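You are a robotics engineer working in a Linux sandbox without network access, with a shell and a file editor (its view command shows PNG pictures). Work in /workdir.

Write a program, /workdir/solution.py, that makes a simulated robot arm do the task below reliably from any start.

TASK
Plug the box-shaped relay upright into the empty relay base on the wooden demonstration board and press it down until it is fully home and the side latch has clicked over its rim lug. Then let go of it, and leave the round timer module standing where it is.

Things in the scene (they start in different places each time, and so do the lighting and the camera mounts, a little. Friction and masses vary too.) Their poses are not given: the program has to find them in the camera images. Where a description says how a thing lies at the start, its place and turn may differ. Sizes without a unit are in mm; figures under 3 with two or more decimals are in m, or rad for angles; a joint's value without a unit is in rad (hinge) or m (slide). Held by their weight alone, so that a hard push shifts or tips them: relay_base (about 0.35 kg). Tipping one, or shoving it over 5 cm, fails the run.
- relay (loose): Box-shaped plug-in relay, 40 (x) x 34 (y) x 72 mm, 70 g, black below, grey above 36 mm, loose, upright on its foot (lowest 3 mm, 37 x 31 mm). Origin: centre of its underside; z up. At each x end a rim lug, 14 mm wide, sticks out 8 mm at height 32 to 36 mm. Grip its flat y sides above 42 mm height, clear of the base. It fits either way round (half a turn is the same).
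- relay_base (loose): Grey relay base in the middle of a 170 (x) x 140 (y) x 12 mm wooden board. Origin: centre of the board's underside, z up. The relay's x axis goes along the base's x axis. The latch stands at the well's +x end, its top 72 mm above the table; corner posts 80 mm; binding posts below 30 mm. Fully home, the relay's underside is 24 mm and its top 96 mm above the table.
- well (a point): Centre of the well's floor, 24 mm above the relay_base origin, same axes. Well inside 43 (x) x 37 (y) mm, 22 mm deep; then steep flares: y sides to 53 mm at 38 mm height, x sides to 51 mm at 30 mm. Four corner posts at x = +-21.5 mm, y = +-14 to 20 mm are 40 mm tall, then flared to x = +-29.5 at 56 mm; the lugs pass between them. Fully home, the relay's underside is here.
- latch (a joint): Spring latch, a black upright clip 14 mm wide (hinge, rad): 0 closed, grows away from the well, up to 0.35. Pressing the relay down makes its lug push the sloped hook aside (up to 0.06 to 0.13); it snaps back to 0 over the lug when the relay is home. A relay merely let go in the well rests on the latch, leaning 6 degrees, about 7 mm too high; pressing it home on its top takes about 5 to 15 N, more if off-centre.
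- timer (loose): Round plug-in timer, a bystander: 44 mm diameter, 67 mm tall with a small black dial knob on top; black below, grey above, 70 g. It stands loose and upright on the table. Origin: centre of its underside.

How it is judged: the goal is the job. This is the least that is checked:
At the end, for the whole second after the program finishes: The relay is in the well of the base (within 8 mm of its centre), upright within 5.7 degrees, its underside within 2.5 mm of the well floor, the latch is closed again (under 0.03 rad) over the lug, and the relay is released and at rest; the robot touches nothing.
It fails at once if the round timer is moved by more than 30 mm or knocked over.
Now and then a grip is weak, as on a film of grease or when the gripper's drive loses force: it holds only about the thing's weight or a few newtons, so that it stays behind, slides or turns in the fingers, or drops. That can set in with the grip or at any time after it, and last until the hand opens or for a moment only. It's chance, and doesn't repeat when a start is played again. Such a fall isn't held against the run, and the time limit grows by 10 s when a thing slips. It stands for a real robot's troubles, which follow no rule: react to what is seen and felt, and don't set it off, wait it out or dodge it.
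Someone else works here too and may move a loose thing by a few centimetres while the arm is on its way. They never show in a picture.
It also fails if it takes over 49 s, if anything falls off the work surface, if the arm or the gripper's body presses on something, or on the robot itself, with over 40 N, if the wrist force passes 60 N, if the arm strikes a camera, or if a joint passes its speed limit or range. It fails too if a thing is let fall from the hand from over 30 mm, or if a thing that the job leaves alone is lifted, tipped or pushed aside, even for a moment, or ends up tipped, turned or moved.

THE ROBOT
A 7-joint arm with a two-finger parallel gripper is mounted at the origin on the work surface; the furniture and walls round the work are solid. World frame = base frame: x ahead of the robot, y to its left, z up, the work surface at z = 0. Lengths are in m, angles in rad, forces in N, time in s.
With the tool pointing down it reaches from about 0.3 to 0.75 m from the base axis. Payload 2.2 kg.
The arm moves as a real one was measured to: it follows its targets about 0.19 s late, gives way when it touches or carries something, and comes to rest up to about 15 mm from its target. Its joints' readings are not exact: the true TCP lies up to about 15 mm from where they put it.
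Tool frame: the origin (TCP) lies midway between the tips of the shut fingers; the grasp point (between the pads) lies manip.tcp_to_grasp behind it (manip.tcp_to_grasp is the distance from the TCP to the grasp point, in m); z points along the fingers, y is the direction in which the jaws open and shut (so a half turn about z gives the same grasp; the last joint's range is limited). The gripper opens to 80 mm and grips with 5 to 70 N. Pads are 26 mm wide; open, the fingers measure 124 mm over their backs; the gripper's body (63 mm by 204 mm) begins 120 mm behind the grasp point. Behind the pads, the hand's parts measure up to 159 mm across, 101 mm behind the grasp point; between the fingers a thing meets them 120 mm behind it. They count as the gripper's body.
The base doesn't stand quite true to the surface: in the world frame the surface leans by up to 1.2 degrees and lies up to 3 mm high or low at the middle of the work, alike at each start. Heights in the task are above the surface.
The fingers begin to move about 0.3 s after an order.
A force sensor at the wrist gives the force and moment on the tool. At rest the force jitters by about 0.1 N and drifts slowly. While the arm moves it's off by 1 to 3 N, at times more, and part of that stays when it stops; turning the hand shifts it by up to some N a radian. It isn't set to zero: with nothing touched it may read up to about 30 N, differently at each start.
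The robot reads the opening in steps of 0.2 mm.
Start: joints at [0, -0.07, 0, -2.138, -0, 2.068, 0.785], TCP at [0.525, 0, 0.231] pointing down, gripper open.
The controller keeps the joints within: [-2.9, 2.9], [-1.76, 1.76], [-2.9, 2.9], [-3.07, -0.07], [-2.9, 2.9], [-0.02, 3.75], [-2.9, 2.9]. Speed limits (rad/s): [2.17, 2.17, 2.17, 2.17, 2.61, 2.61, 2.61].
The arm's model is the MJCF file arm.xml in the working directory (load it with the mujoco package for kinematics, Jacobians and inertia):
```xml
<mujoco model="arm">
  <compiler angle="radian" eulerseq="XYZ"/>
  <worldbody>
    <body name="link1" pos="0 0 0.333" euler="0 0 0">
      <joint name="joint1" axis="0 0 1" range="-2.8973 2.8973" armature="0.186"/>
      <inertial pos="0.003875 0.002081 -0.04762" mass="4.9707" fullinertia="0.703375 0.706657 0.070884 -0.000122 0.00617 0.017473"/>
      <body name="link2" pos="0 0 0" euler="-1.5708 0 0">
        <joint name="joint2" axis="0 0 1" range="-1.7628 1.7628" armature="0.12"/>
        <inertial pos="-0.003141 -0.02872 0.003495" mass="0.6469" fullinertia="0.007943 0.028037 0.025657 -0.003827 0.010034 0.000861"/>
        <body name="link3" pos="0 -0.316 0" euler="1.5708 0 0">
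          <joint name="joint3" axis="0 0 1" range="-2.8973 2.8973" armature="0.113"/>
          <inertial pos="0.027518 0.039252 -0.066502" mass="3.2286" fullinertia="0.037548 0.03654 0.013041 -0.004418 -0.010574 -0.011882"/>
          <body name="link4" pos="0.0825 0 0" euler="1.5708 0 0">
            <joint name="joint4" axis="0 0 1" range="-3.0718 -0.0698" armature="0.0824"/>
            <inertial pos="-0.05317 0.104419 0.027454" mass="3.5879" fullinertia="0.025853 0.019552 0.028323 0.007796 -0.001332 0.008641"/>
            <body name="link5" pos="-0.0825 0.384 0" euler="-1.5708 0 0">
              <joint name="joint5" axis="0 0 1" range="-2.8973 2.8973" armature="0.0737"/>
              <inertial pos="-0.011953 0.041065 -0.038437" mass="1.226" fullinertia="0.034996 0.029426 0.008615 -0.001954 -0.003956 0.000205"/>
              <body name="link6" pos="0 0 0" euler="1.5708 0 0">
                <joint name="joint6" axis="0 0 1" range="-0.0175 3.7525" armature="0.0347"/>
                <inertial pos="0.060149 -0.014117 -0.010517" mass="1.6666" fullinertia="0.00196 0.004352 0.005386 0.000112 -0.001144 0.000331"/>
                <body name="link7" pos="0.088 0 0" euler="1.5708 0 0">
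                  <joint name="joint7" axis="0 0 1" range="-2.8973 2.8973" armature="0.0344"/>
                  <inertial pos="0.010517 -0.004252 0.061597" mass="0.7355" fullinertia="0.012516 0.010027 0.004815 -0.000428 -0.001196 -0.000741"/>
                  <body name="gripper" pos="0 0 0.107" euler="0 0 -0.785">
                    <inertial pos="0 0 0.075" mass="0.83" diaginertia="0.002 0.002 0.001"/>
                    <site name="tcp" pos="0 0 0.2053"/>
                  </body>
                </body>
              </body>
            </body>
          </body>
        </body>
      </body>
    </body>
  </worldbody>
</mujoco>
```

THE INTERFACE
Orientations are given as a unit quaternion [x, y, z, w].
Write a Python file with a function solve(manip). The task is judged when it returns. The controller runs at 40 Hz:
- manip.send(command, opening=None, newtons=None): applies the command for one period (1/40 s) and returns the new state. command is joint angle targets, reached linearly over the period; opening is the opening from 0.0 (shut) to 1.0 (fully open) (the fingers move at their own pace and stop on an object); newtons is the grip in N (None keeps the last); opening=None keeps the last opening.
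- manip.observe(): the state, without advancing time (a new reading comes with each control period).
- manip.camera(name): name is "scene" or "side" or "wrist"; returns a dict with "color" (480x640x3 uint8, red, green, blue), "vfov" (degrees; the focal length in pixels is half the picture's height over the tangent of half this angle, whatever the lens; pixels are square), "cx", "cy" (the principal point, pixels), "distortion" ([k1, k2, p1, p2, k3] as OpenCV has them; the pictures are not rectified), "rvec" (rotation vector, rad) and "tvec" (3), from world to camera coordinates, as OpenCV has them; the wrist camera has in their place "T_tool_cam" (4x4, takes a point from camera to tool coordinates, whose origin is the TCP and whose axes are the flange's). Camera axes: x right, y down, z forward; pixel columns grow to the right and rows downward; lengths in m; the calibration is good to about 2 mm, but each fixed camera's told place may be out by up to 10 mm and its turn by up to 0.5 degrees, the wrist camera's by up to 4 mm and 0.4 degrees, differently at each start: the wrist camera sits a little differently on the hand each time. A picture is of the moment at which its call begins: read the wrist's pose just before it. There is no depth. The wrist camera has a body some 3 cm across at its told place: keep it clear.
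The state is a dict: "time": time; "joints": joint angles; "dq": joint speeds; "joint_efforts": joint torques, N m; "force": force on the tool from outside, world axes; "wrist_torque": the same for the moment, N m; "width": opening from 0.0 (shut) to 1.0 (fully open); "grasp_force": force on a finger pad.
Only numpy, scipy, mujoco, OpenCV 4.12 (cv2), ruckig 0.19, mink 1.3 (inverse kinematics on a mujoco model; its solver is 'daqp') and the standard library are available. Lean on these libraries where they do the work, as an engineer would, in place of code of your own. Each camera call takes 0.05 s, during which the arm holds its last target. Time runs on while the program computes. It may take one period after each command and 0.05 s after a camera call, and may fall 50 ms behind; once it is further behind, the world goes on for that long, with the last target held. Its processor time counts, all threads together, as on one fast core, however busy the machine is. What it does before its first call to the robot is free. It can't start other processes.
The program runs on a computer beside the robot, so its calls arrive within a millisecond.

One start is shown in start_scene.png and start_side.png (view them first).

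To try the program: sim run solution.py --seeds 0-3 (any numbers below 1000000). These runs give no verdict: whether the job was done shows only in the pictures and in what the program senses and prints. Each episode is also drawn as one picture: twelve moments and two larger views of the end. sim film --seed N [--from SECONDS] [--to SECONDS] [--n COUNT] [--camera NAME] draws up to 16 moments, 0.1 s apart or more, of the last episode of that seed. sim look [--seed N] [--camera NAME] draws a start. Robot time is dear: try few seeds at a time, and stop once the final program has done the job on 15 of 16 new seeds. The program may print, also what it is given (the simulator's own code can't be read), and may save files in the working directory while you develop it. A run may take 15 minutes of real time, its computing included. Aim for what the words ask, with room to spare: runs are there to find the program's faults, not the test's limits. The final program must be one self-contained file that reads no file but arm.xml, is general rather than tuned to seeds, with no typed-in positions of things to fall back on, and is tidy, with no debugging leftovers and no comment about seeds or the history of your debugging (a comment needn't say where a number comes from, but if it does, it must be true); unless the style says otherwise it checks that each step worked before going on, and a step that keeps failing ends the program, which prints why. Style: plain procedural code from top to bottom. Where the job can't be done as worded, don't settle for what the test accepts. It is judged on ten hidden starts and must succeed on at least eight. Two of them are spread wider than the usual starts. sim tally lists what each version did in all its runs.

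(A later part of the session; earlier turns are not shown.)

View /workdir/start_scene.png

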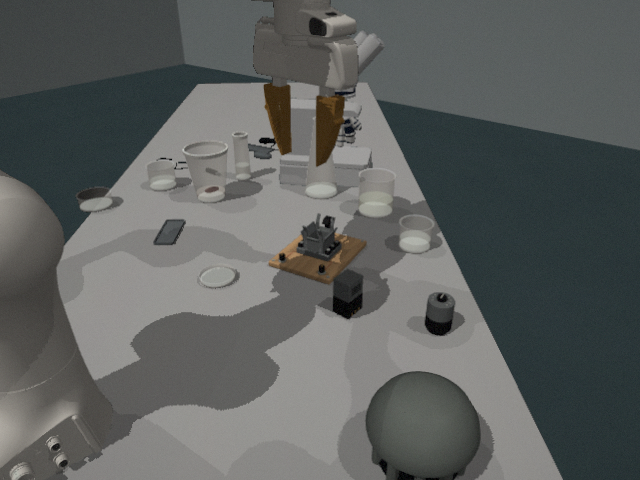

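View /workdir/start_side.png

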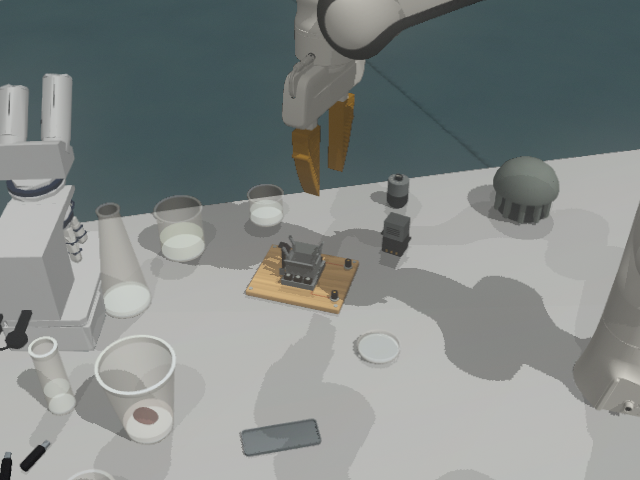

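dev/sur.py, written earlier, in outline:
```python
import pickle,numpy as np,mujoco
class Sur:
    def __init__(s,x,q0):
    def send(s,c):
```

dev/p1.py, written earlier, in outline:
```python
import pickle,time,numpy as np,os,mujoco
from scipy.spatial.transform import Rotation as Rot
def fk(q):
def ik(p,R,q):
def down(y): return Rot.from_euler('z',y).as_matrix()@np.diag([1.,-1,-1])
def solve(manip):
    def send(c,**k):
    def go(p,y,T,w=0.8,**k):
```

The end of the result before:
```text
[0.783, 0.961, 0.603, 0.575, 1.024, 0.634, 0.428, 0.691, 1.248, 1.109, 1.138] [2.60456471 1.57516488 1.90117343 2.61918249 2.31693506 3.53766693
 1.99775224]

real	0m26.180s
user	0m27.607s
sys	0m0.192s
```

```bash
cd /workdir; cat > dev/tune.py <<'E'
import sys;sys.path.insert(0,'dev')
import numpy as np
from sur import Sur
from p1 import fk,ik,down,Q0,Rot
x0=np.load('dev/sur.npy')
ref=[];q=Q0.copy();W=[]
for p,y,T,w,fine in [([.54,-.25,.2],0,1.3,.7,0),([.565,-.254,.11],-.9,1.2,.7,0),([.568,-.252,.11],-.88,.3,.6,1),([.568,-.252,.05],-.88,.9,.6,1),([.568,-.252,.15],-.88,.8,0,0),([.6,.1,.15],.3,1.5,.7,0),([.597,.102,.14],.3,.3,.6,1),([.597,.102,.07],.3,2.2,.5,1)]:
    p0,R0,_=fk(q);rv=Rot.from_matrix(down(y)@R0.T).as_rotvec();n=int(T*40)
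    for i in range(1,n+1):
        t=i/n;a=t**3*(10-15*t+6*t*t);q=ik(p0+a*(np.array(p)-p0),Rot.from_rotvec(rv*a).as_matrix()@R0,q);ref.append(q);W.append(fine)
    for i in range(int(w*40)): ref.append(q);W.append(fine or i>16)
W=np.array(W,bool)
KQ=np.array([40,30,50,25,35,25,10.]);KX=np.r_[[350]*3,[15]*3];FR=np.array([.75,.95,.6,.6,1,.6,.4])
def run(g,x):
    kp,ki,ff,eps,kd,lag,tv=g;s=Sur(x,Q0);h=[Q0]*14;I=np.zeros(7);m=Q0.copy();E=[];lag=int(lag)
    for r in ref:
        h=h[1:]+[r];ex=h[-1-lag];e=ex-m;v=(h[-1]-h[-2])*40;J=fk(r)[2]
        I=np.clip(I+ki*e/40,-.03,.03)
        K=np.diag(KQ)+J.T@(KX[:,None]*J)
        c=r+kp*e+I+ff*np.linalg.solve(K,FR*np.tanh((tv*v+e)/eps))+kd*((h[-lag]-h[-2-lag])*20-s.D.qvel)
        E.append(J@e);m=s.send(c)
    return np.array(E)*1e3
def ev(g):
    o=[]
    for f in (1,.7,1.3):
        x=x0.copy();x[:7]*=f
        if f==.7:x[8]*=1.2
        E=run(g,x)[W];n=np.linalg.norm(E[:,:2],axis=1);o+=[np.sqrt((n**2).mean()),n.max(),np.sqrt((E[:,3:]**2).mean())]
    return g,np.round(o,2)
if __name__=='__main__':
    import itertools,multiprocessing as mp
    G=[(0,0,0,1,0,8,0)]+list(itertools.product((.5,1,2),(0,1.5),(.7,.9),(.001,.003),(0,.12),(7,8),(.2,)))
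    R=mp.Pool(4).map(ev,G);print(R[0])
    for g,o in sorted(R,key=lambda r:r[1][::3].sum())[:16]:print(g,o)
E
time python dev/tune.py
```

```text
((0, 0, 0, 1, 0, 8, 0), array([ 3.23,  5.48, 10.74,  2.17,  4.03,  7.01,  4.35,  7.07, 14.64]))
(1, 0, 0.9, 0.001, 0.12, 8, 0.2) [0.27 1.22 1.01 0.41 1.22 1.24 0.51 1.75 2.41]
(1, 0, 0.9, 0.001, 0.12, 7, 0.2) [0.28 1.18 1.02 0.41 1.08 1.19 0.54 1.75 2.31]
(0.5, 0, 0.9, 0.001, 0.12, 8, 0.2) [0.3  1.4  1.29 0.33 0.86 1.24 0.7  2.03 3.1 ]
(1, 0, 0.9, 0.003, 0.12, 8, 0.2) [0.37 1.68 1.7  0.35 1.1  1.28 0.63 2.22 2.83]
(1, 0, 0.7, 0.001, 0.12, 8, 0.2) [0.42 1.54 1.84 0.26 1.03 0.81 0.72 2.18 3.33]
(0.5, 0, 0.9, 0.001, 0.12, 7, 0.2) [0.34 1.22 1.31 0.32 1.21 1.16 0.76 2.25 2.97]
(1, 0, 0.7, 0.001, 0.12, 7, 0.2) [0.44 1.43 1.76 0.27 1.24 0.79 0.75 2.36 3.21]
(1, 0, 0.9, 0.003, 0.12, 7, 0.2) [0.44 1.55 1.66 0.38 1.43 1.16 0.65 2.29 2.73]
(1, 1.5, 0.9, 0.001, 0.12, 8, 0.2) [0.41 1.   2.12 0.53 1.21 1.97 0.56 1.47 2.97]
(1, 0, 0.9, 0.001, 0, 8, 0.2) [0.41 1.49 1.13 0.52 1.68 1.41 0.59 1.79 2.21]
(2, 0, 0.7, 0.003, 0.12, 8, 0.2) [0.42 1.66 1.54 0.57 2.06 1.25 0.57 1.73 2.12]
(0.5, 0, 0.9, 0.001, 0, 8, 0.2) [0.45 1.48 1.35 0.38 1.34 1.45 0.77 2.04 3.11]
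(1, 0, 0.9, 0.003, 0, 8, 0.2) [0.49 1.97 1.57 0.44 1.12 1.42 0.68 2.2  2.58]
(1, 0, 0.7, 0.003, 0.12, 8, 0.2) [0.5  1.97 2.26 0.31 1.29 1.22 0.81 2.42 3.68]
(0.5, 0, 0.9, 0.003, 0.12, 8, 0.2) [0.46 1.9  1.91 0.37 1.05 1.36 0.84 2.34 3.5 ]
(1, 1.5, 0.9, 0.001, 0, 8, 0.2) [0.49 1.29 2.1  0.59 2.36 2.04 0.59 1.66 2.91]

real	0m16.216s
user	0m52.176s
sys	0m0.256s
```

```bash
cd /workdir; cat > dev/t3.py <<'E'
import pickle,numpy as np,cv2
log,pics=pickle.load(open('dev/p1.pkl','rb'))
a=pics[3][1]['wrist']['color'][170:370,200:440,::-1]
b=pics[6][1]['wrist']['color'][120:320,220:460,::-1]
c=pics[4][1]['side']['color'][160:310,215:395,::-1]
d=pics[4][1]['scene']['color'][160:310,280:460,::-1]
g=lambda x:cv2.resize((255*(x/255.)**.55).astype(np.uint8),(840,700),interpolation=cv2.INTER_NEAREST)
cv2.imwrite('dev/a.png',np.vstack([np.hstack([g(a),g(b)]),np.hstack([g(c),g(d)])]))
w=pics[3][1]['wrist']['color'];print(w[185:300:3,320].tolist(),w[300,228:242].tolist())
E
python dev/t3.py
```

View /workdir/dev/a.png

```text
[[93, 97, 100], [90, 96, 99], [98, 102, 106], [20, 18, 20], [17, 19, 19], [8, 10, 11], [19, 21, 22], [9, 10, 10], [47, 53, 52], [52, 55, 58], [49, 54, 55], [50, 55, 57], [54, 57, 60], [55, 59, 62], [53, 57, 61], [56, 59, 61], [53, 56, 58], [55, 61, 61], [57, 62, 62], [55, 60, 59], [55, 59, 60], [54, 58, 60], [56, 59, 62], [59, 62, 64], [56, 57, 61], [53, 56, 59], [55, 59, 60], [54, 58, 60], [53, 55, 60], [54, 59, 61], [57, 58, 60], [56, 57, 60], [55, 60, 62], [55, 59, 62], [52, 57, 61], [53, 57, 59], [93, 98, 101], [90, 95, 99], [93, 96, 101]] [[74, 57, 27], [73, 56, 23], [78, 61, 33], [75, 57, 26], [75, 58, 30], [73, 56, 25], [73, 55, 25], [69, 51, 16], [112, 109, 96], [157, 164, 169], [157, 164, 169], [156, 161, 166], [156, 163, 168], [157, 163, 167]]
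```

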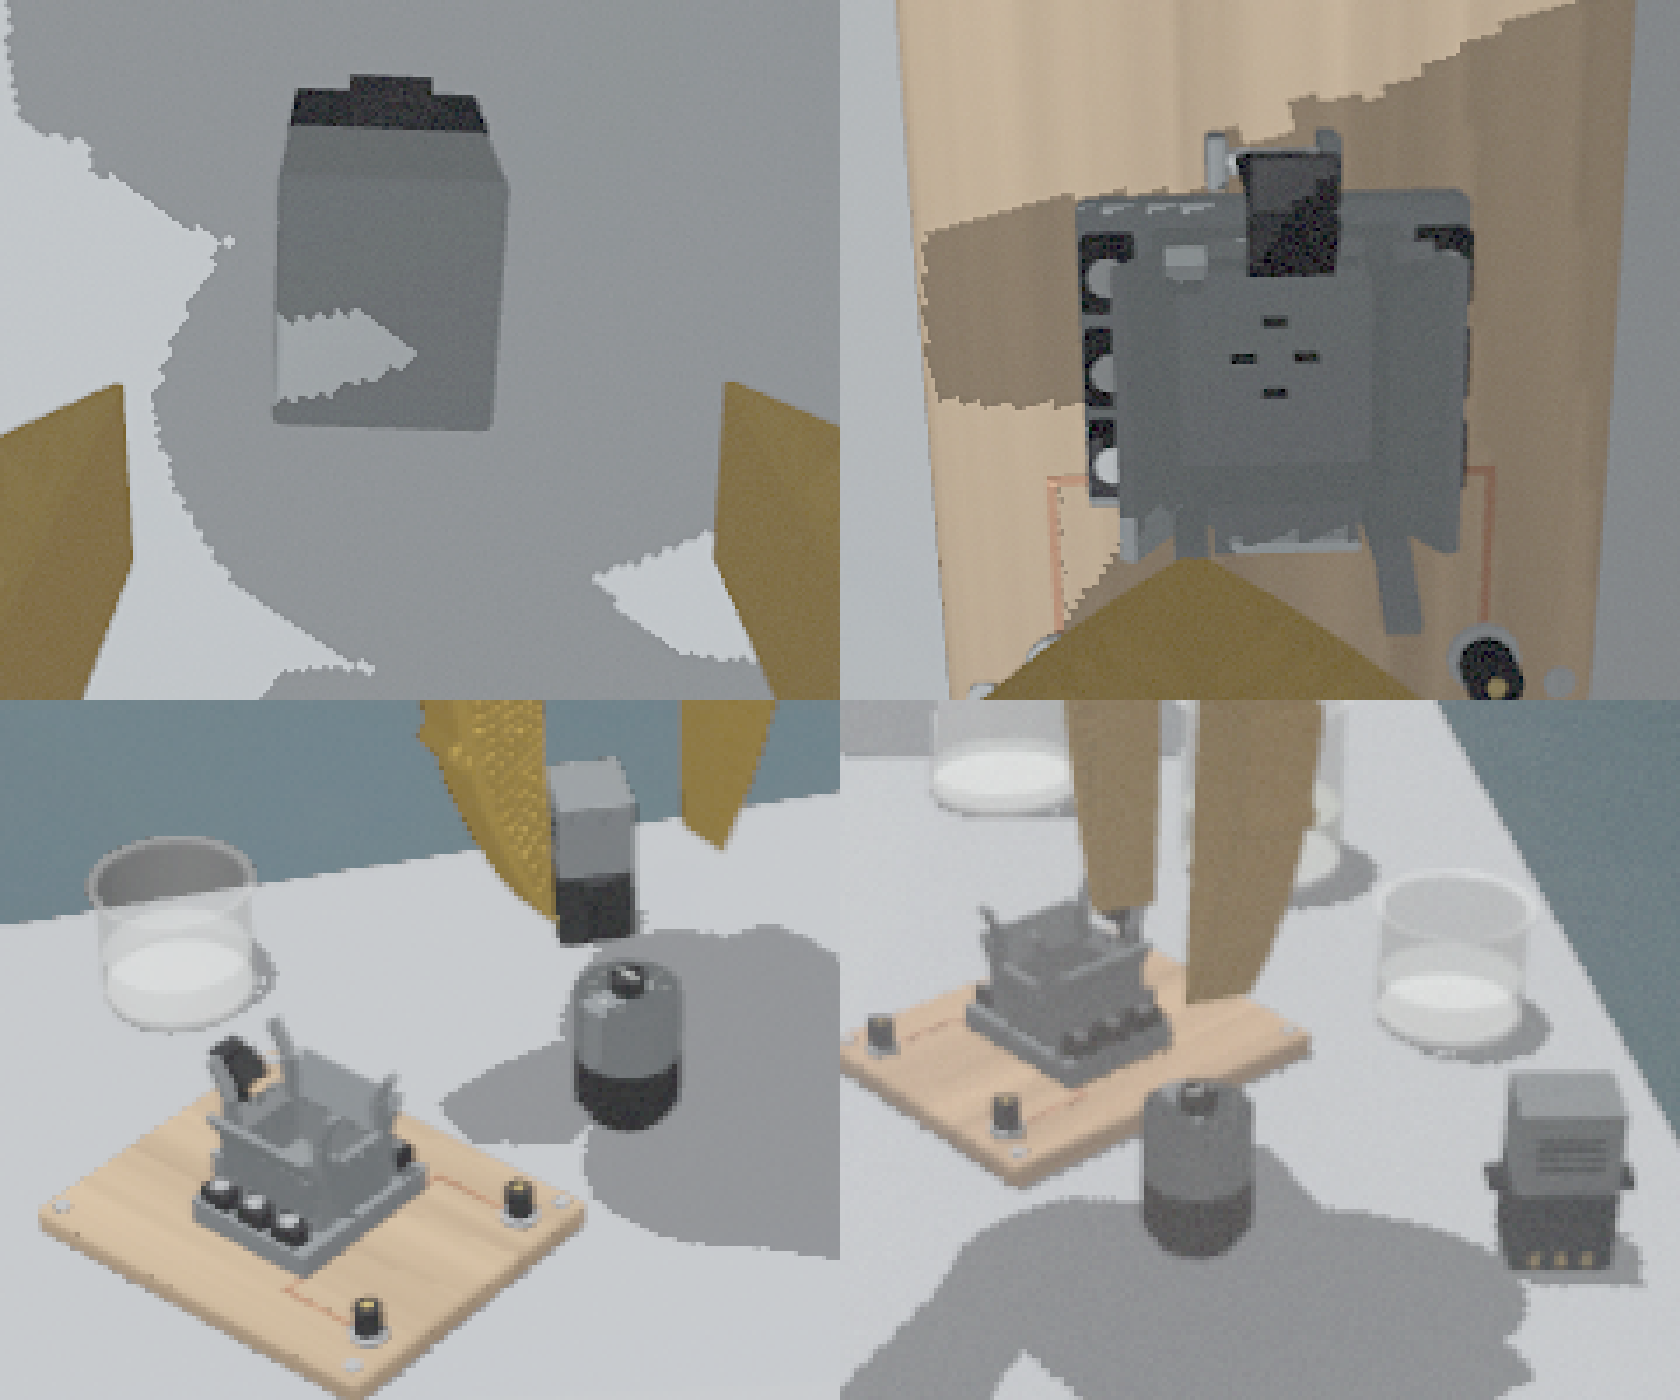

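```bash
cd /workdir; cat > dev/a_head.py <<'E'
"""Plug the relay into its base, press it home under the latch, and let go.

The fixed cameras say roughly where to look. All exact poses come from fitting box models to
the wrist camera's pictures, so errors in the joint readings cancel out. Poses are 4x4 matrices.
"""
import itertools

import cv2
import mink
import mujoco
import numpy as np
import ruckig
from scipy.optimize import least_squares
from scipy.spatial.transform import Rotation

# The arm. Stiffness and friction are rough figures that reproduce its logged motion.
DT = 1 / 40
LAG = 8  # periods by which the arm trails its targets
SPEED_LIMITS = np.array([2.17] * 4 + [2.61] * 3)
JOINT_STIFFNESS = np.diag([40, 30, 50, 25, 35, 25, 10])
TOOL_STIFFNESS = np.diag([350] * 3 + [15] * 3)
JOINT_FRICTION = np.array([0.64, 0.8, 0.5, 0.5, 0.85, 0.5, 0.34])
DOWN = np.diag([1.0, -1.0, -1.0, 1.0])  # from an upright frame to a tool that points down

# Things as boxes: low corner, high corner (mm), shade.
DARK, GREY, BACKGROUND = 0, 1, 2
RELAY = {"channel": "tone", "spacing": 0.003, "turn_step": 7.5, "boxes": np.array([
    [-18.5, -15.5, 0, 18.5, 15.5, 3, DARK],
    [-20, -17, 3, 20, 17, 36, DARK],
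    [-28, -7, 32, 28, 7, 36, DARK],
    [-20, -17, 36, 20, 17, 72, GREY]])}
BOARD = {"channel": "pallor", "spacing": 0.006, "turn_step": 4.0, "boxes": np.array([
    [-85, -70, 0, 85, 70, 12, DARK]])}
# Hull of a finger: half width, thickness, place along the tool's z axis (mm).
FINGER = [(13, 2, 0), (13, 11, -20), (13, 17, -40), (14, 25, -75), (15, 28, -125)]

E
cat > dev/b_geo.py <<'E'

# ---------------------------------------------------------------- geometry

def pose(position=(0, 0, 0), turn=(0, 0, 0)):
    """Pose from a position and a rotation vector."""
    result = np.eye(4)
    result[:3, :3] = cv2.Rodrigues(np.array(turn, float))[0]
    result[:3, 3] = position
    return result


def apply(frame, points):
    return np.asarray(points) @ frame[:3, :3].T + frame[:3, 3]


def relative(frame, other):
    return np.linalg.inv(frame) @ other


def unit(vectors):
    return vectors / (np.linalg.norm(vectors, axis=-1, keepdims=True) + 1e-12)


def difference(start, goal):
    """Shift and rotation vector from one pose to another, in world axes."""
    turn = Rotation.from_matrix(goal[:3, :3] @ start[:3, :3].T).as_rotvec()
    return np.r_[goal[:3, 3] - start[:3, 3], turn]


def is_near(first, second, distance, degrees):
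    gap = difference(first, second)
    return np.linalg.norm(gap[:3]) < distance and np.linalg.norm(gap[3:]) < np.radians(degrees)


def facing(frame, direction):
    """The frame or its half turn about z, whichever has its x axis along the direction."""
    return frame if frame[:2, 0] @ direction[:2] >= 0 else frame @ pose(turn=(0, 0, np.pi))

E
cat > dev/c_vis.py <<'E'

# ---------------------------------------------------------------- vision

def make_view(picture, camera_pose):
    """Rectify a picture and derive the channels in which edges are sought."""
    focal = 240 / np.tan(np.radians(picture["vfov"]) / 2)
    matrix = np.array([[focal, 0, picture["cx"]], [0, focal, picture["cy"]], [0, 0, 1]])
    maps = cv2.initUndistortRectifyMap(matrix, np.asarray(picture["distortion"], float), None,
                                       matrix, (640, 480), cv2.CV_32FC1)
    colour = cv2.remap(picture["color"], *maps, cv2.INTER_LINEAR, borderMode=cv2.BORDER_REPLICATE)
    red, green, blue = cv2.split(cv2.GaussianBlur(colour.astype(np.float32), (3, 3), 0.7))
    grey = (red + green + blue) / 3
    black = min(float(cv2.blur(grey, (5, 5)).min()), 40.0)
    white = float(np.percentile(grey[::8, ::8], 85))
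    light = np.maximum(grey - black, 0) + 0.1 * (white - black)
    return {"matrix": matrix, "pose": camera_pose,
            "tone": np.log(light / (white - black)),  # about 0 on the lit table, -2 on black
            "pallor": 1.8 * (blue - red) / light,  # about 0 on grey, -1 on wood, lit or not
            "clear": cv2.rectangle(np.ones((480, 640), np.uint8), (0, 0), (639, 479), 0, 8)}


def homogeneous(view, points):
    return apply(np.linalg.inv(view["pose"]), points) @ view["matrix"].T


def project(view, points):
    rays = homogeneous(view, points)
    return rays[..., :2] / np.maximum(rays[..., 2:], 1e-3)


def sample(image, pixels):
    """Image values at a two-dimensional array of pixel positions; 0 outside the image."""
    return cv2.remap(image, np.asarray(pixels, np.float32), None, cv2.INTER_LINEAR)


def hide_fingers(view, tool, gap):
    for side in (-1, 1):
        hull = [(x, side * (500 * gap + y), z)
                for half, thickness, z in FINGER for x in (-half, half) for y in (0, thickness)]
        hull = cv2.convexHull(project(view, apply(tool, np.array(hull) / 1000)).astype(np.int32))
        cv2.fillConvexPoly(view["clear"], hull, 0)
        cv2.polylines(view["clear"], [hull], True, 0, 7)


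def camera_shift(view, tool, gap):
    """How far the wrist camera sits from its told place, judging by the fingertips' corners."""
    corners = np.array([[0.013, -gap / 2, 0], [0.013, gap / 2, 0]])
    seen = []
    for expected, inward in zip(project(view, apply(tool, corners)), (1, -1)):
        window = expected + np.mgrid[-20:20:0.25, -20:20:0.25].T
        amber = np.median(sample(view["pallor"], window + (-45 * inward, 70)))
        finger = window[sample(view["pallor"], window) < 0.4 * amber]
        if len(finger) == 0:
            raise RuntimeError("the wrist camera does not show the fingertips")
        seen.append(finger[np.argmax(finger @ (0.7 * inward, -1))] + (0.7 * inward, -1))
    return least_squares(lambda shift: np.r_[
        (project(view, apply(tool, corners - shift)) - seen).ravel(), shift / 0.005], np.zeros(3)).x


def shade_seen(model, eye, points):
    """Shade of the first box on each ray from the eye through a point (model coordinates)."""
    boxes = model["boxes"]
    rays = (points - eye)[:, None] + 1e-12
    low, high = (boxes[:, :3] / 1000 - eye) / rays, (boxes[:, 3:6] / 1000 - eye) / rays
    enter, leave = np.minimum(low, high).max(2), np.maximum(low, high).min(2)
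    hit = enter < leave
    return np.where(hit.any(1), boxes[np.where(hit, enter, np.inf).argmin(1), 6], BACKGROUND)


def edge_points(model):
    """Points along all the boxes' edges, and the edges' directions."""
    points, directions = [], []
    for box, axis in itertools.product(model["boxes"] / 1000, range(3)):
        values = [box[[k, k + 3]] for k in range(3)]
        count = max(1, round(np.ptp(values[axis]) / model["spacing"]))
        values[axis] = np.linspace(*values[axis], 2 * count + 1)[1::2]
        points += itertools.product(*values)
        directions += [np.eye(3)[axis]] * 4 * count
    return np.array(points), np.array(directions)


def outline(model, view, frame):
    """Edge points at which the shade changes: place, way to the lighter side, whether dark."""
    points, directions = model["edges"]
    eye = relative(frame, view["pose"])[:3, 3]
    across = unit(np.cross(directions, points - eye))
    ahead, behind = (shade_seen(model, eye, points + step * across) for step in (2e-4, -2e-4))
    keep = ahead != behind
    across *= np.sign(ahead - behind)[:, None]
    return points[keep], across[keep], np.minimum(ahead, behind)[keep] == DARK


def edge_strength(contrast, dark):
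    """0 to 1. A dark part's edge must outdo a shadow's; a grey one may be faint, either way."""
    return np.clip(np.where(dark, (contrast - 0.3) / 0.5, (np.abs(contrast) - 0.04) / 0.12), 0, 1)


def refine(model, view, guess, spread, reaches=(6, 3, 2)):
    """Fit the outline to the picture's edges. Returns the pose and the share of it that matches.

    spread is how far the guess may be out, in its own axes: three mm, then three degrees.
    """
    spread = np.r_[np.array(spread[:3]) / 1000, np.radians(spread[3:])]
    change = np.zeros(6)

    def moved(change):
        return guess @ pose(*(change * spread).reshape(2, 3))

    def misses(change):
        return ((project(view, apply(moved(change), points)) - found) * normals).sum(1)

    for reach in reaches:
        frame = moved(change)
        points, across, dark = outline(model, view, frame)
        pixels = project(view, apply(frame, points))
        clear = sample(view["clear"], pixels[None])[0] > 0
        if clear.sum() < 0.35 * len(clear):
            return guess, 0.0
        points, across, dark, pixels = points[clear], across[clear], dark[clear], pixels[clear]
        normals = unit(project(view, apply(frame, points + 1e-3 * across)) - pixels)
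        steps = np.arange(-reach - 1.5, reach + 1.6, 0.25)
        profile = sample(view[model["channel"]], pixels[:, None] + steps[:, None] * normals[:, None])
        strength = edge_strength(profile[:, 12:] - profile[:, :-12], dark[:, None])
        slope = np.abs(np.exp(profile[:, 9:-3]) - np.exp(profile[:, 3:-9]))
        steps = steps[6:-6]
        best = (slope * strength * np.exp(-(steps / reach) ** 2)).argmax(1)
        weight = strength[np.arange(len(best)), best]
        found = pixels + steps[best, None] * normals
        change = least_squares(lambda change: np.r_[weight * misses(change), change], change,
                               loss="cauchy", f_scale=reach / 3, max_nfev=8).x
    matches = (weight > 0.3) & (np.abs(misses(change)) < 1)
    return moved(change), np.mean([matches[part].mean() for part in (dark, ~dark) if part.any()])


def search(model, view, guesses, radius, spread):
    """Slide each guess over the table within a radius, and refine the best few matches."""
    step = model["spacing"]
    shifts = np.mgrid[-radius:radius:step, -radius:radius:step, 0:1].reshape(3, -1).T
    shifts = shifts[np.linalg.norm(shifts, axis=1) <= radius]
    moves = (shifts @ view["pose"][:3, :3] @ view["matrix"].T).astype(np.float32)[:, None]
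    ranked = []
    for guess in guesses:
        points, across, dark = outline(model, view, guess)
        values, clear = [], 1
        for side in (0.8 * step, -0.8 * step):
            rays = homogeneous(view, apply(guess, points + side * across)).astype(np.float32) + moves
            pixels = rays[..., :2] / rays[..., 2:]
            values.append(sample(view[model["channel"]], pixels))
            clear = clear & sample(view["clear"], pixels)
        scores = (edge_strength(values[0] - values[1], dark) * clear).mean(1)
        ranked.append((scores.max(), pose(shifts[scores.argmax()]) @ guess))
    ranked.sort(key=lambda entry: -entry[0])
    return max((refine(model, view, guess, spread) for _, guess in ranked[:4]), key=lambda fit: fit[1])


def turns(model, frame, degrees):
    """The frame turned about its z axis, in steps, up to so many degrees either way."""
    angles = np.radians(np.arange(-degrees, degrees + 1, model["turn_step"]))
    return [frame @ pose(turn=(0, 0, angle)) for angle in angles]


def likely_spots(views, channel, level, size, height):
    """Places within reach, best first, where the views show a patch that is below a level."""
    cell = 0.004
    grid = np.mgrid[0.1:0.9:cell, -0.7:0.7:cell, height:1].reshape(3, 200, -1).T
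    patches = []
    for view in views:
        mask = np.clip(2 * sample(view[channel], project(view, grid)) / level - 1.5, 0, 1)
        near, far = (cv2.blur(cv2.blur(mask, (k, k)), (k, k))
                     for k in (int(size / cell) | 1, int(2 * size / cell) | 1))
        patches.append(np.maximum(near - far, 0))
    score = np.sqrt(np.prod(patches, 0)) + 0.15 * np.sum(patches, 0)
    score[np.abs(np.linalg.norm(grid, axis=2) - 0.54) > 0.28] = 0
    spots = []
    while score.max() > 0.02 and len(spots) < 8:
        spots.append(grid.reshape(-1, 3)[score.argmax()])
        score[np.linalg.norm(grid - spots[-1], axis=2) < 1.4 * size] = 0
    return spots

E
cat > dev/vt.py <<'E'
import sys,pickle,time;sys.path.insert(0,'dev')
exec(''.join(open(f'dev/{n}.py').read() for n in('a_head','b_geo','c_vis')))
from p1 import fk
np.set_printoptions(precision=1,suppress=True);cv2.setNumThreads(1)
for m in(RELAY,BOARD):m['edges']=edge_points(m)
log,pics=pickle.load(open('dev/p1.pkl','rb'))
d=pics[0][1];V=[make_view(d[n],np.linalg.inv(pose(d[n]['tvec'],d[n]['rvec']))) for n in('scene','side')]
t=time.time();B=likely_spots(V,'pallor',-.5,.12,.012);S=likely_spots(V,'tone',-1.45,.036,.01);print(np.array(B)*1e3,np.array(S)*1e3,time.time()-t)
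out=[]
for s,d in pics[:6]:
    p,R,_=fk(s['joints']);T=np.eye(4);T[:3,:3]=R;T[:3,3]=p;w=d['wrist'];t=time.time()
    v=make_view(w,T@w['T_tool_cam']);t1=time.time()-t;sh=camera_shift(v,T,s['width']*.08);print('shift',sh*1e3,t1)
    v['pose']=T@pose(sh)@w['T_tool_cam'];hide_fingers(v,T,s['width']*.08)
    im=cv2.cvtColor(np.clip(np.exp(v['tone']*.6)*200,0,255).astype(np.uint8),8);im[v['clear']==0,0]=200
    for m,sp in((BOARD,B[0]),(RELAY,S[0]),(RELAY,S[1])):
        t=time.time();F,q=search(m,v,turns(m,pose([*sp[:2],0]),90),.045,(20,20,10,2,2,10) if m is BOARD else (10,10,6,.7,.7,10))
        print('  ',F[:3,3]*1e3,Rotation.from_matrix(F[:3,:3]).as_euler('XYZ',True),round(q,2),round(time.time()-t,3))
        for u in project(v,apply(F,outline(m,v,F)[0])):cv2.circle(im,tuple(np.round(u).astype(int)),1,(0,0,255),-1)
    out.append(im)
cv2.imwrite('dev/a.png',np.vstack([np.hstack(out[:3]),np.hstack(out[3:6])]))
E
python dev/vt.py
```

View /workdir/dev/a.png

```text
[[ 540.   12.   12.]
 [ 736. -360.   12.]] [[ 560. -240.   10.]
 [ 488. -120.   10.]
 [ 252. -332.   10.]
 [ 624.  -40.   10.]
 [ 504.  -24.   10.]
 [ 592.    0.   10.]
 [ 508. -168.   10.]
 [ 212. -412.   10.]] 0.047607421875
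shift [ 1.2 -0.9  1.8] 0.019414663314819336
   [579.3 -16.6   1.4] [ -0.3  -0.8 -13.6] 0.53 0.129
   [ 580.6 -264.2    1.3] [  2.1  -1.8 -53.9] 0.98 0.297
   [ 506.8 -142.7   26.1] [-13.3   8.5  50.1] 0.66 0.354
shift [ 1.2 -0.9  1.8] 0.018750429153442383
   [572.8  -3.4   0.4] [-0.5 -0.2 76.7] 0.69 0.182
   [ 573.2 -266.6   -2.7] [ -0.1  -1.1 -54. ] 0.93 0.393
   [ 499.6 -145.    14.6] [  9.2  10.3 -44. ] 0.7 0.414
shift [ 1.2 -0.9  1.8] 0.009766340255737305
   [574.1  -2.4   0. ] [-0.9 -1.6 75.3] 0.74 0.178
   [ 573.8 -264.1   -3.4] [ -0.3  -1.6 -53.5] 0.99 0.356
   [ 517.3 -166.2   34.1] [  0.4  -0.6 -61.9] 0.46 0.284
shift [ 1.2 -0.9  1.8] 0.010707616806030273
   [573.  -9.   0.] [-0.  0. -2.] 0.0 0.1
   [ 573.7 -263.3   -3. ] [ -0.3  -1.6 -53.5] 0.99 0.402
   [ 508.5 -158.6   29.2] [ 10.2   6.6 -52.4] 0.69 0.459
shift [-1.5 -3.  -8.3] 0.012988805770874023
   [584.3 -12.7  10.2] [ -0.3  -1.2 -13.3] 0.96 0.198
   [ 576.  -259.3    9. ] [  0.8  -1.1 -53.9] 0.99 0.294
   [ 495.4 -136.8   -1. ] [  2.5   5.8 -19.7] 0.58 0.3
shift [ 14.2  -0.3 -61.1] 0.007095813751220703
   [555.4 -14.4  -2.7] [ 1.4 -0.9 76.5] 0.62 0.141
   [ 525.5 -209.3    0.1] [ -0.   -0.  -69.9] 0.18 0.284
   [ 491.1 -172.1  -14.3] [-0.6  0.  90.6] 0.65 0.304
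```

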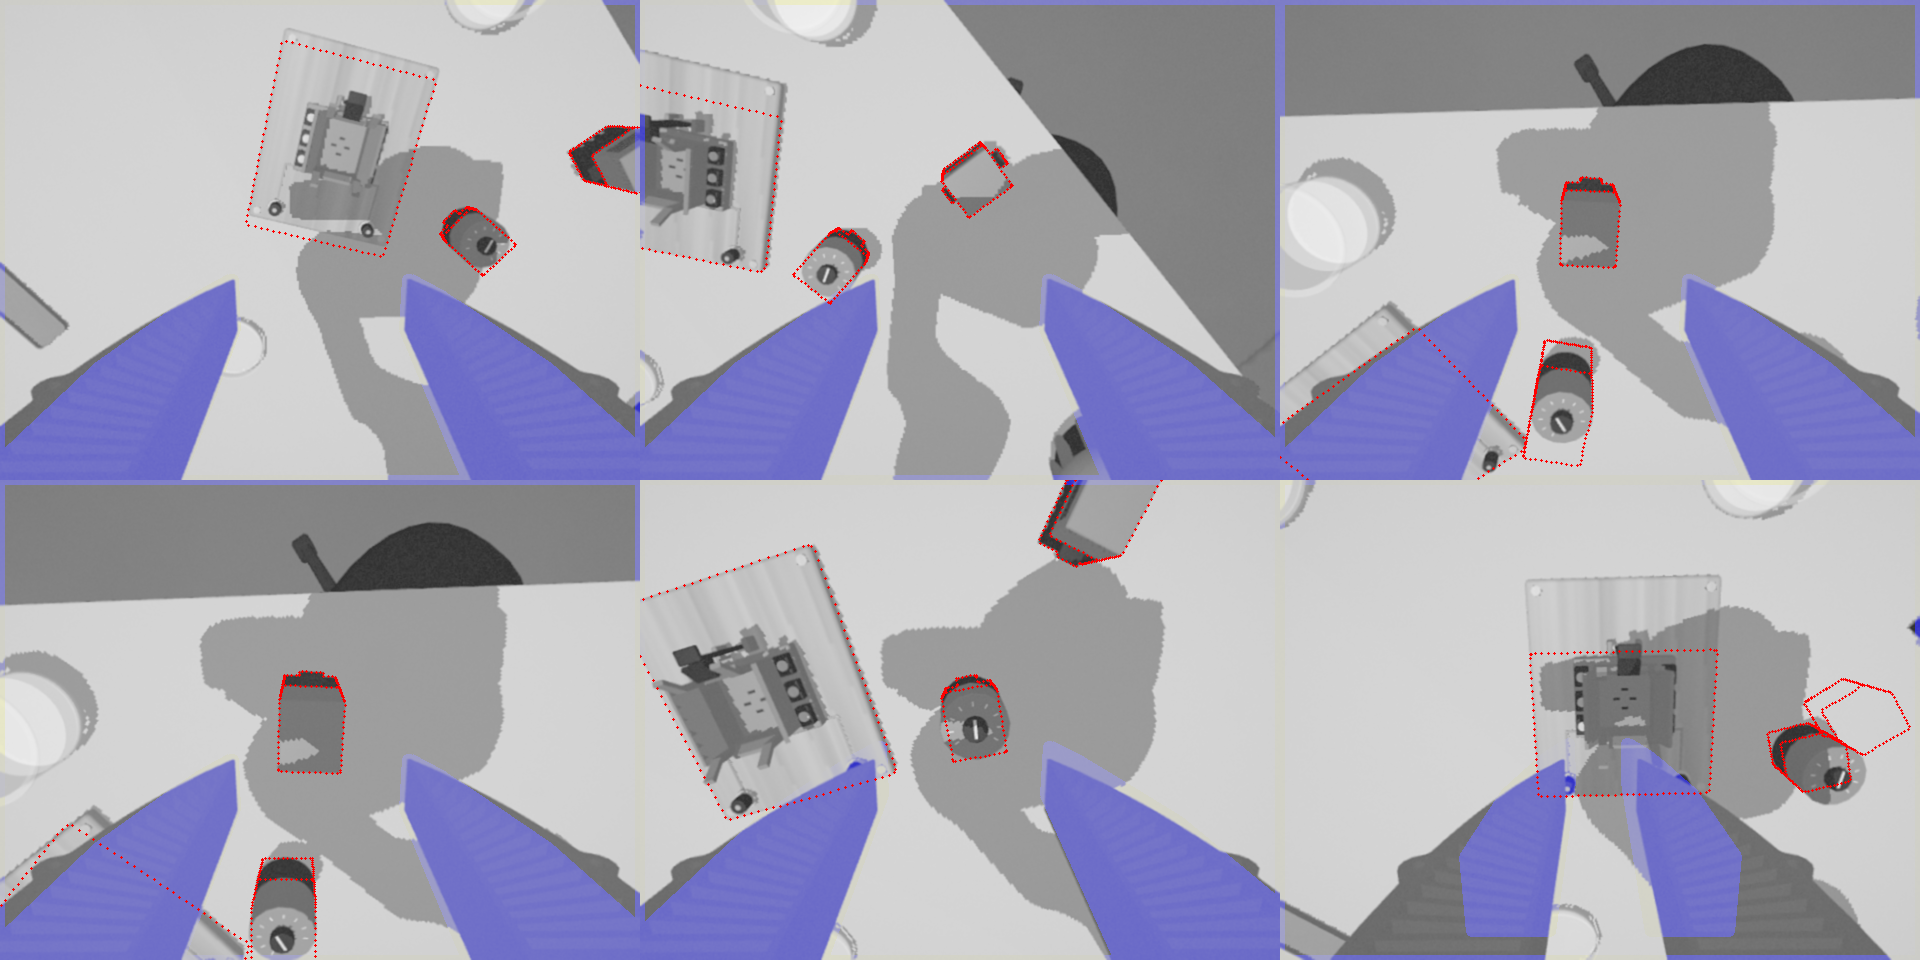

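```bash
cd /workdir; python - <<'E'
s=open('dev/c_vis.py').read()
s=s.replace('''        change = least_squares(lambda change: np.r_[weight * misses(change), change], change,
                               loss="cauchy", f_scale=reach / 3, max_nfev=8).x
''','''        for _ in range(2):
            trust = weight / np.hypot(1, 3 * misses(change) / reach)
            change = least_squares(lambda change: np.r_[trust * misses(change), change], change,
                                   method="lm", ftol=0.01).x
''')
s=s.replace("True, 0, 7)","True, 0, 9)")
i=s.index('def likely_spots')
s=s[:i]+'''def table_maps(views, channel, level):
    """A grid over the table, and for each view how far (0 to 1) a channel falls below a level."""
    grid = np.mgrid[0:0.95:CELL, -0.75:0.75:CELL, 0.01:1][..., 0].T
    return grid, [np.clip(2 * sample(view[channel], project(view, grid)) / level - 1.5, 0, 1)
                  for view in views]


def smooth(table_map, size):
    box = (int(size / CELL) | 1,) * 2
    return cv2.blur(cv2.blur(table_map, box), box)


def wooden_spot(views):
    """Middle of the largest patch that all the views show as wood."""
    grid, maps = table_maps(views, "pallor", -0.5)
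    wood = np.min(maps, 0)
    peak = grid.reshape(-1, 3)[smooth(wood, 0.12).argmax()]
    patch = grid[(smooth(wood, 0.01) > 0.5) & (np.linalg.norm(grid - peak, axis=2) < 0.18)]
    if len(patch) < 50:
        raise RuntimeError("the fixed cameras do not show the board")
    return np.r_[cv2.minAreaRect(patch[:, :2].astype(np.float32))[0], 0]


def black_spots(views):
    """Places within reach, likeliest first, that show a black patch of the relay's size."""
    grid, maps = table_maps(views, "tone", -1.45)
    patches = [np.maximum(smooth(black, 0.036) - smooth(black, 0.072), 0) for black in maps]
    score = np.sqrt(np.prod(patches, 0)) + 0.15 * np.sum(patches, 0)
    score[np.abs(np.linalg.norm(grid, axis=2) - 0.54) > 0.28] = 0
    spots = []
    while score.max() > 0.02 and len(spots) < 10:
        spots.append(grid.reshape(-1, 3)[score.argmax()])
        score[np.linalg.norm(grid - spots[-1], axis=2) < 0.055] = 0
    return spots

'''
open('dev/c_vis.py','w').write(s)
s=open('dev/a_head.py').read()
s=s.replace("FINGER = [(13, 2, 0), (13, 11, -20), (13, 17, -40), (14, 25, -75), (15, 28, -125)]\n","""FINGER = [(13, 2, 0), (13, 12, -20), (13, 19, -40), (14, 36, -75), (15, 36, -125)]
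CELL = 0.004  # of the maps of the table

# The job. Heights are above the table unless they say otherwise.
RELAY_HEIGHT = 0.072
GRIP_HEIGHT = 0.048  # of the fingertips above the relay's underside
WELL_FLOOR = 0.024
CARRY_HEIGHT = 0.096  # of the relay's underside: clears the corner posts and the timer
FULL_GAP, OPEN_GAP = 0.08, 0.062
GRIP_FORCE, PRESS_FORCE = 50, 20
""")
open('dev/a_head.py','w').write(s)
E
cat > dev/d_arm.py <<'E'

# ---------------------------------------------------------------- the arm

def make_arm(manip):
    """Everything that the steps share: the robot, its model and the tracking loop's memory."""
    model = mujoco.MjModel.from_xml_path("arm.xml")
    arm = {"manip": manip, "planned": mink.Configuration(model), "read": mink.Configuration(model),
           "reach": mink.FrameTask("tcp", "site", position_cost=1.0, orientation_cost=0.3),
           "posture": mink.PostureTask(model, cost=0.003, gain=0.02),
           "limits": [mink.ConfigurationLimit(model, min_distance_from_limits=0.08),
                      mink.VelocityLimit(model, {f"joint{i + 1}": 0.65 * limit
                                                 for i, limit in enumerate(SPEED_LIMITS)})],
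           "camera_shift": np.zeros(3)}
    arm["posture"].set_target(manip.observe()["joints"])
    stay(arm)
    return arm


def stay(arm):
    """Drop the plan and take the place where the arm is as its target."""
    joints = arm["manip"].observe()["joints"]
    arm["planned"].update(joints)
    arm.update(target=tool_pose(arm), past=[joints] * (LAG + 2), integral=np.zeros(7))


def tool_pose(arm):
    arm["read"].update(arm["manip"].observe()["joints"])
    return arm["read"].get_transform_frame_to_world("tcp", "site").as_matrix()


def force(arm):
    return arm["manip"].observe()["force"]


def jaw_gap(arm):
    return arm["manip"].observe()["width"] * FULL_GAP


def tick(arm, push=0.0, **gripper):
    """One period of tracking arm["target"], against joint friction; push (N) is added downward."""
    planned, state = arm["planned"], arm["manip"].observe()
    arm["reach"].set_target(mink.SE3.from_matrix(arm["target"]))
    speed = mink.solve_ik(planned, [arm["reach"], arm["posture"]], DT, "daqp", limits=arm["limits"])
    planned.integrate_inplace(speed, DT)
    past = arm["past"] = arm["past"][1:] + [planned.q]
    error = past[1] - state["joints"]
    speed_error = (past[2] - past[0]) / (2 * DT) - state["dq"]
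    arm["integral"] = np.clip(arm["integral"] + DT * np.clip(error, -0.004, 0.004), -0.01, 0.01)
    jacobian = np.zeros((6, 7))
    mujoco.mj_jacSite(planned.model, planned.data, jacobian[:3], jacobian[3:], 0)
    stiffness = JOINT_STIFFNESS + jacobian.T @ TOOL_STIFFNESS @ jacobian
    torque = JOINT_FRICTION * np.tanh((LAG * DT * speed + error) / 0.0015) - push * jacobian[2]
    correction = error + 0.12 * speed_error + arm["integral"] + np.linalg.solve(stiffness, torque)
    return arm["manip"].send(planned.q + correction, **gripper)


def path(start, goal, speed):
    """Poses along a smooth straight move, one for each period."""
    gap = difference(start, goal)
    scale = max(np.linalg.norm(gap[:3]), 0.25 * np.linalg.norm(gap[3:]), 1e-4)
    request, trajectory = ruckig.InputParameter(1), ruckig.Trajectory(1)
    request.target_position = [scale]
    request.max_velocity, request.max_acceleration, request.max_jerk = [speed], [0.9], [5.0]
    ruckig.Ruckig(1).calculate(request, trajectory)
    for time in np.arange(DT, trajectory.duration + DT, DT):
        part = gap * trajectory.at_time(min(time, trajectory.duration))[0][0] / scale
        yield pose(start[:3, 3] + part[:3], part[3:]) @ pose(-start[:3, 3]) @ start


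def move(arm, goal, speed=0.33, limit=15.0, settle=True):
    """Move the tool in a straight line. Stops and returns False if it meets a force over limit."""
    unloaded = force(arm)
    targets = list(path(arm["target"], goal, speed))
    for count, target in enumerate(targets + [goal] * (3 * LAG if settle else 0)):
        arm["target"] = target
        state = tick(arm)
        if np.linalg.norm(state["force"] - unloaded) > limit:
            stay(arm)
            return False
        if count > len(targets) + LAG and is_near(tool_pose(arm), goal, 0.001, 0.5):
            break
    return True


def travel(arm, goal, settle=True):
    """A move on which nothing should be touched."""
    if not move(arm, goal, limit=25.0, settle=settle):
        raise RuntimeError("the hand ran into something")


def rise(arm, height):
    """Go straight up until the fingertips are at least so high."""
    travel(arm, pose((0, 0, max(height - arm["target"][2, 3], 0))) @ arm["target"], settle=False)


def set_jaws(arm, gap, wait=True):
    tick(arm, opening=gap / FULL_GAP, newtons=GRIP_FORCE)
    gaps = []
    while wait and len(gaps) < 80:
        tick(arm)
        gaps.append(jaw_gap(arm))
        if abs(gaps[-1] - gap) < 0.002 or (len(gaps) > 20 and np.ptp(gaps[-6:]) < 0.0003):
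            break


def wrist_view(arm):
    tool, gap = tool_pose(arm), jaw_gap(arm)
    picture = arm["manip"].camera("wrist")
    view = make_view(picture, tool @ pose(arm["camera_shift"]) @ picture["T_tool_cam"])
    hide_fingers(view, tool, gap)
    return view


def fixed_views(arm):
    pictures = [arm["manip"].camera(name) for name in ("scene", "side")]
    return [make_view(each, np.linalg.inv(pose(each["tvec"], each["rvec"]))) for each in pictures]


def report(arm, text):
    print(f"{arm['manip'].observe()['time']:5.1f} s: {text}")

E
cat > dev/e_job.py <<'E'

def fmt(F): return str((F[:3,3]*1e3).round(1))+str(Rotation.from_matrix(F[:3,:3]).as_euler('XYZ',True).round(1))
def above(frame, height):
    return frame @ pose((0, 0, height)) @ DOWN

def solve(manip):
    cv2.setNumThreads(1)
    for model in (RELAY, BOARD):
        model["edges"] = edge_points(model)
    arm = make_arm(manip)
    views = fixed_views(arm)
    spot = wooden_spot(views); spots = black_spots(views)
    report(arm, f"{spot} {np.round(spots,3).tolist()}")
    travel(arm, above(pose(spot-(.06,0,0)), 0.2))
    arm["camera_shift"] = camera_shift(wrist_view(arm), tool_pose(arm), jaw_gap(arm))
    board, q = search(BOARD, wrist_view(arm), turns(BOARD, pose(spot), 90), 0.07, (20,20,15,2,2,10))
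    report(arm, f"{arm['camera_shift']} board {fmt(board)} {q}")
    set_jaws(arm, OPEN_GAP, False)
    for s in spots:
        l = apply(np.linalg.inv(board), s)
        if (np.abs(l[:2]) < (0.095, 0.08)).all(): continue
        f = board @ pose((*l[:2], 0))
        travel(arm, above(f @ pose((-.01,0,0)), 0.18))
        relay, q = search(RELAY, wrist_view(arm), turns(RELAY, f, 90), 0.06, (10,10,6,.7,.7,10))
        report(arm, f"relay {fmt(relay)} {q}")
        if q > .8: break
    else: return
    relay = facing(relay, unit(relay[:3,3]) + board[:3,0])
    for h in (0.095, GRIP_HEIGHT):
        if not move(arm, above(relay, h), limit=10): return
        relay, q = refine(RELAY, wrist_view(arm), relay, (10,10,6,.7,.7,10))
        report(arm, f"relay {fmt(relay)} {q} in tool {fmt(relative(tool_pose(arm)@DOWN, relay))}")
        if q<.7: return
    set_jaws(arm, 0)
    held = relative(tool_pose(arm), relay)
    report(arm, f"{jaw_gap(arm)} {manip.observe()['grasp_force']}")
    travel(arm, above(relay, GRIP_HEIGHT+.015))
    r, q = refine(RELAY, wrist_view(arm), tool_pose(arm)@held, (3,3,3,.7,2,1))
    held = relative(tool_pose(arm), r); report(arm, f"held {fmt(DOWN@held)} {q}")
    travel(arm, above(relay, GRIP_HEIGHT+CARRY_HEIGHT), False)
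    for h in (CARRY_HEIGHT, 0.088, 0.055,0.04):
        ok=move(arm, board @ pose((0,0,h)) @ np.linalg.inv(held), .33 if h>.08 else .04, 15 if h>.08 else 8)
        v = wrist_view(arm)
        board, q = search(BOARD, v, turns(BOARD, board, 8), 0.04, (20,20,15,1,1,10))
        r, q2 = refine(RELAY, v, tool_pose(arm)@held, (3,3,3,.7,2,1))
        report(arm, f"{ok} board {fmt(board)} {q:.2f} held {fmt(DOWN@relative(tool_pose(arm), r))} {q2:.2f} rel {fmt(relative(board,tool_pose(arm)@held))}")
        if not ok: return
    f0=force(arm)
    move(arm, board @ pose((0,0,WELL_FLOOR-.001)) @ np.linalg.inv(held), .025, 25, False)
    for i in range(50):
        tick(arm, min(20,i*.6))
        if i%4==0: report(arm, f"{(force(arm)-f0).round(1)} {fmt(relative(board,tool_pose(arm)@held))}")
    wrist_view(arm)
    for i in range(10): tick(arm,18-2*i)
    stay(arm)
    set_jaws(arm, OPEN_GAP)
    travel(arm, above(board, .14))
    v=wrist_view(arm); fixed_views(arm)
    board, q = refine(BOARD, v, board, (20,20,15,1,1,10))
    r, q2 = refine(RELAY, v, board@pose((0,0,WELL_FLOOR)), (3,3,3,.7,2,1))
    report(arm, f"board {fmt(board)} {q} {fmt(relative(board,r))} {q2}")
E
cat > dev/z_rec.py <<'E'


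_solve = solve
def solve(manip):
    import pickle,hashlib
    log=[];pics=[]
    class W:
        tcp_to_grasp=manip.tcp_to_grasp
        def observe(s): return manip.observe()
        def send(s,c,**k):
            r=manip.send(c,**k);log.append((c,r));return r
        def camera(s,n):
            st=manip.observe();p=manip.camera(n);pics.append((n,st,p));return p
    try: _solve(W())
    finally:
        n='dev/rec/'+hashlib.md5(pics[0][2]['tvec'].tobytes()).hexdigest()[:4]+'.pkl';print(n);pickle.dump((log,pics),open(n,'wb'))
E
cat > dev/build.sh <<'E'
cat dev/a_head.py dev/b_geo.py dev/c_vis.py dev/d_arm.py dev/e_job.py > solution.py; cat solution.py dev/z_rec.py > dev/run.py
E
mkdir -p dev/rec; sh dev/build.sh; sim run dev/run.py --seeds 0
```

```text
seed 0: ran (20.23 s, 0.43 s of it while the program computed)
  peaks (forces smoothed over 0.04 s; joint_speed as a share of its limit): {'wrist_N': 19.79, 'joint_speed': 0.44}
  printed:
      0.1 s: [0.57235295 0.00541175 0.        ] [[0.56, -0.242, 0.01], [0.488, -0.118, 0.01], [0.252, -0.33, 0.01], [0.504, -0.026, 0.01], [0.624, -0.042, 0.01], [0.588, 0.002, 0.01], [0.212, -0.414, 0.01], [0.508, -0.17, 0.01], [0.524, 0.062, 0.01]]
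      1.3 s: [ 0.00124756 -0.00085642  0.00179517] board [589.1 -17.7   2.3][  0.4  -1.2 -13.5] 1.0
      3.6 s: relay [ 573.6 -265.7   -2.4][  0.1  -1.3 -53.9] 0.9039891818796484
      5.0 s: relay [ 573.3 -262.8   -3.3][ -0.2  -1.5 -53.7] 1.0 in tool [ -2.3   1.1 -95.2][ 0.1 -0.3  0.2]
      6.3 s: relay [ 573.5 -261.8   -2.9][ -0.7  -1.9 -53.5] 1.0 in tool [ -1.8   0.4 -47.4][-0.  -0.5  0.3]
      7.1 s: 0.031690931677018634 49.999634474515915
      8.0 s: held [ -2.    0.4 -47.9][ 0.2 -0.8  0.1] 1.0
     10.8 s: True board [588.2 -17.9   1.4][  0.3  -1.3 -13.4] 0.90 held [ -1.7   0.1 -47.8][ 0.2 -1.   0.1] 0.83 rel [ 0.5  0.1 96.2][ 0.   0.2 -0.2]
     11.8 s: True board [588.  -17.6   1.4][  0.3  -1.5 -13.4] 0.90 held [ -1.7   0.1 -47.7][ 0.3 -0.9  0.1] 0.85 rel [-0.5 -0.6 87.5][-0.   0.2 -0.1]
     13.5 s: True board [587.7 -16.7   1.5][  0.3  -1.4 -13.3] 0.90 held [ -1.7  -0.  -46.5][ 0.2 -0.4  0.2] 0.59 rel [ 0.3 -2.4 54.5][-0.1  0.  -0.2]
     14.4 s: True board [587.6 -16.5   1.6][  0.3  -1.4 -13.3] 0.90 held [ -2.7  -0.6 -48.3][-0.2  0.1  0.1] 0.57 rel [-0.1 -1.2 39.7][-0.1  0.  -0.1]
     15.2 s: [-0.2  0.4  1.4] [-1.1 -0.2 30.5][0. 0. 0.]
     15.3 s: [-0.1  0.2  0.9] [-0.7 -0.2 25.6][-0.  0.  0.]
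     15.4 s: [ 0.8 -0.4  0.3] [ 0.1 -0.2 23.2][-0. -0.  0.]
     15.5 s: [-0.5 -0.4  5.2] [-0.  -0.2 22.9][-0. -0.  0.]
     15.6 s: [-0.9 -0.3  7.5] [-0.  -0.2 22.9][-0. -0.  0.]
     15.7 s: [-1.6 -0.2 10.1] [-0.1 -0.2 22.8][-0.  0.  0.]
     15.8 s: [-2.  -0.1 12.6] [-0.2 -0.2 22.7][-0.  0.  0.]
     15.9 s: [-2.3 -0.1 15.1] [-0.2 -0.2 22.7][-0.  0.  0.]
     16.0 s: [-2.7 -0.2 17.6] [-0.3 -0.2 22.6][-0.  0.  0.]
     16.1 s: [-3.2 -0.2 20.1] [-0.4 -0.2 22.5][-0.  0.  0.]
     16.2 s: [-3.1 -0.1 20. ] [-0.4 -0.2 22.5][-0.  0.  0.]
     16.3 s: [-3.1 -0.2 20.1] [-0.4 -0.3 22.5][-0.  0.  0.]
     16.4 s: [-3.2 -0.3 20.1] [-0.4 -0.2 22.5][-0.  0.  0.]
     18.9 s: board [590.4 -18.    1.5][  0.3  -1.5 -13.4] 0.963855421686747 [-3.2 -0.8 24.6][-0.3  1.9 -0.1] 0.5342180588082227
    dev/rec/6bd9.pkl
seed 0 drawn, picture: /workdir/pics/film_3_0.png
1 run
```

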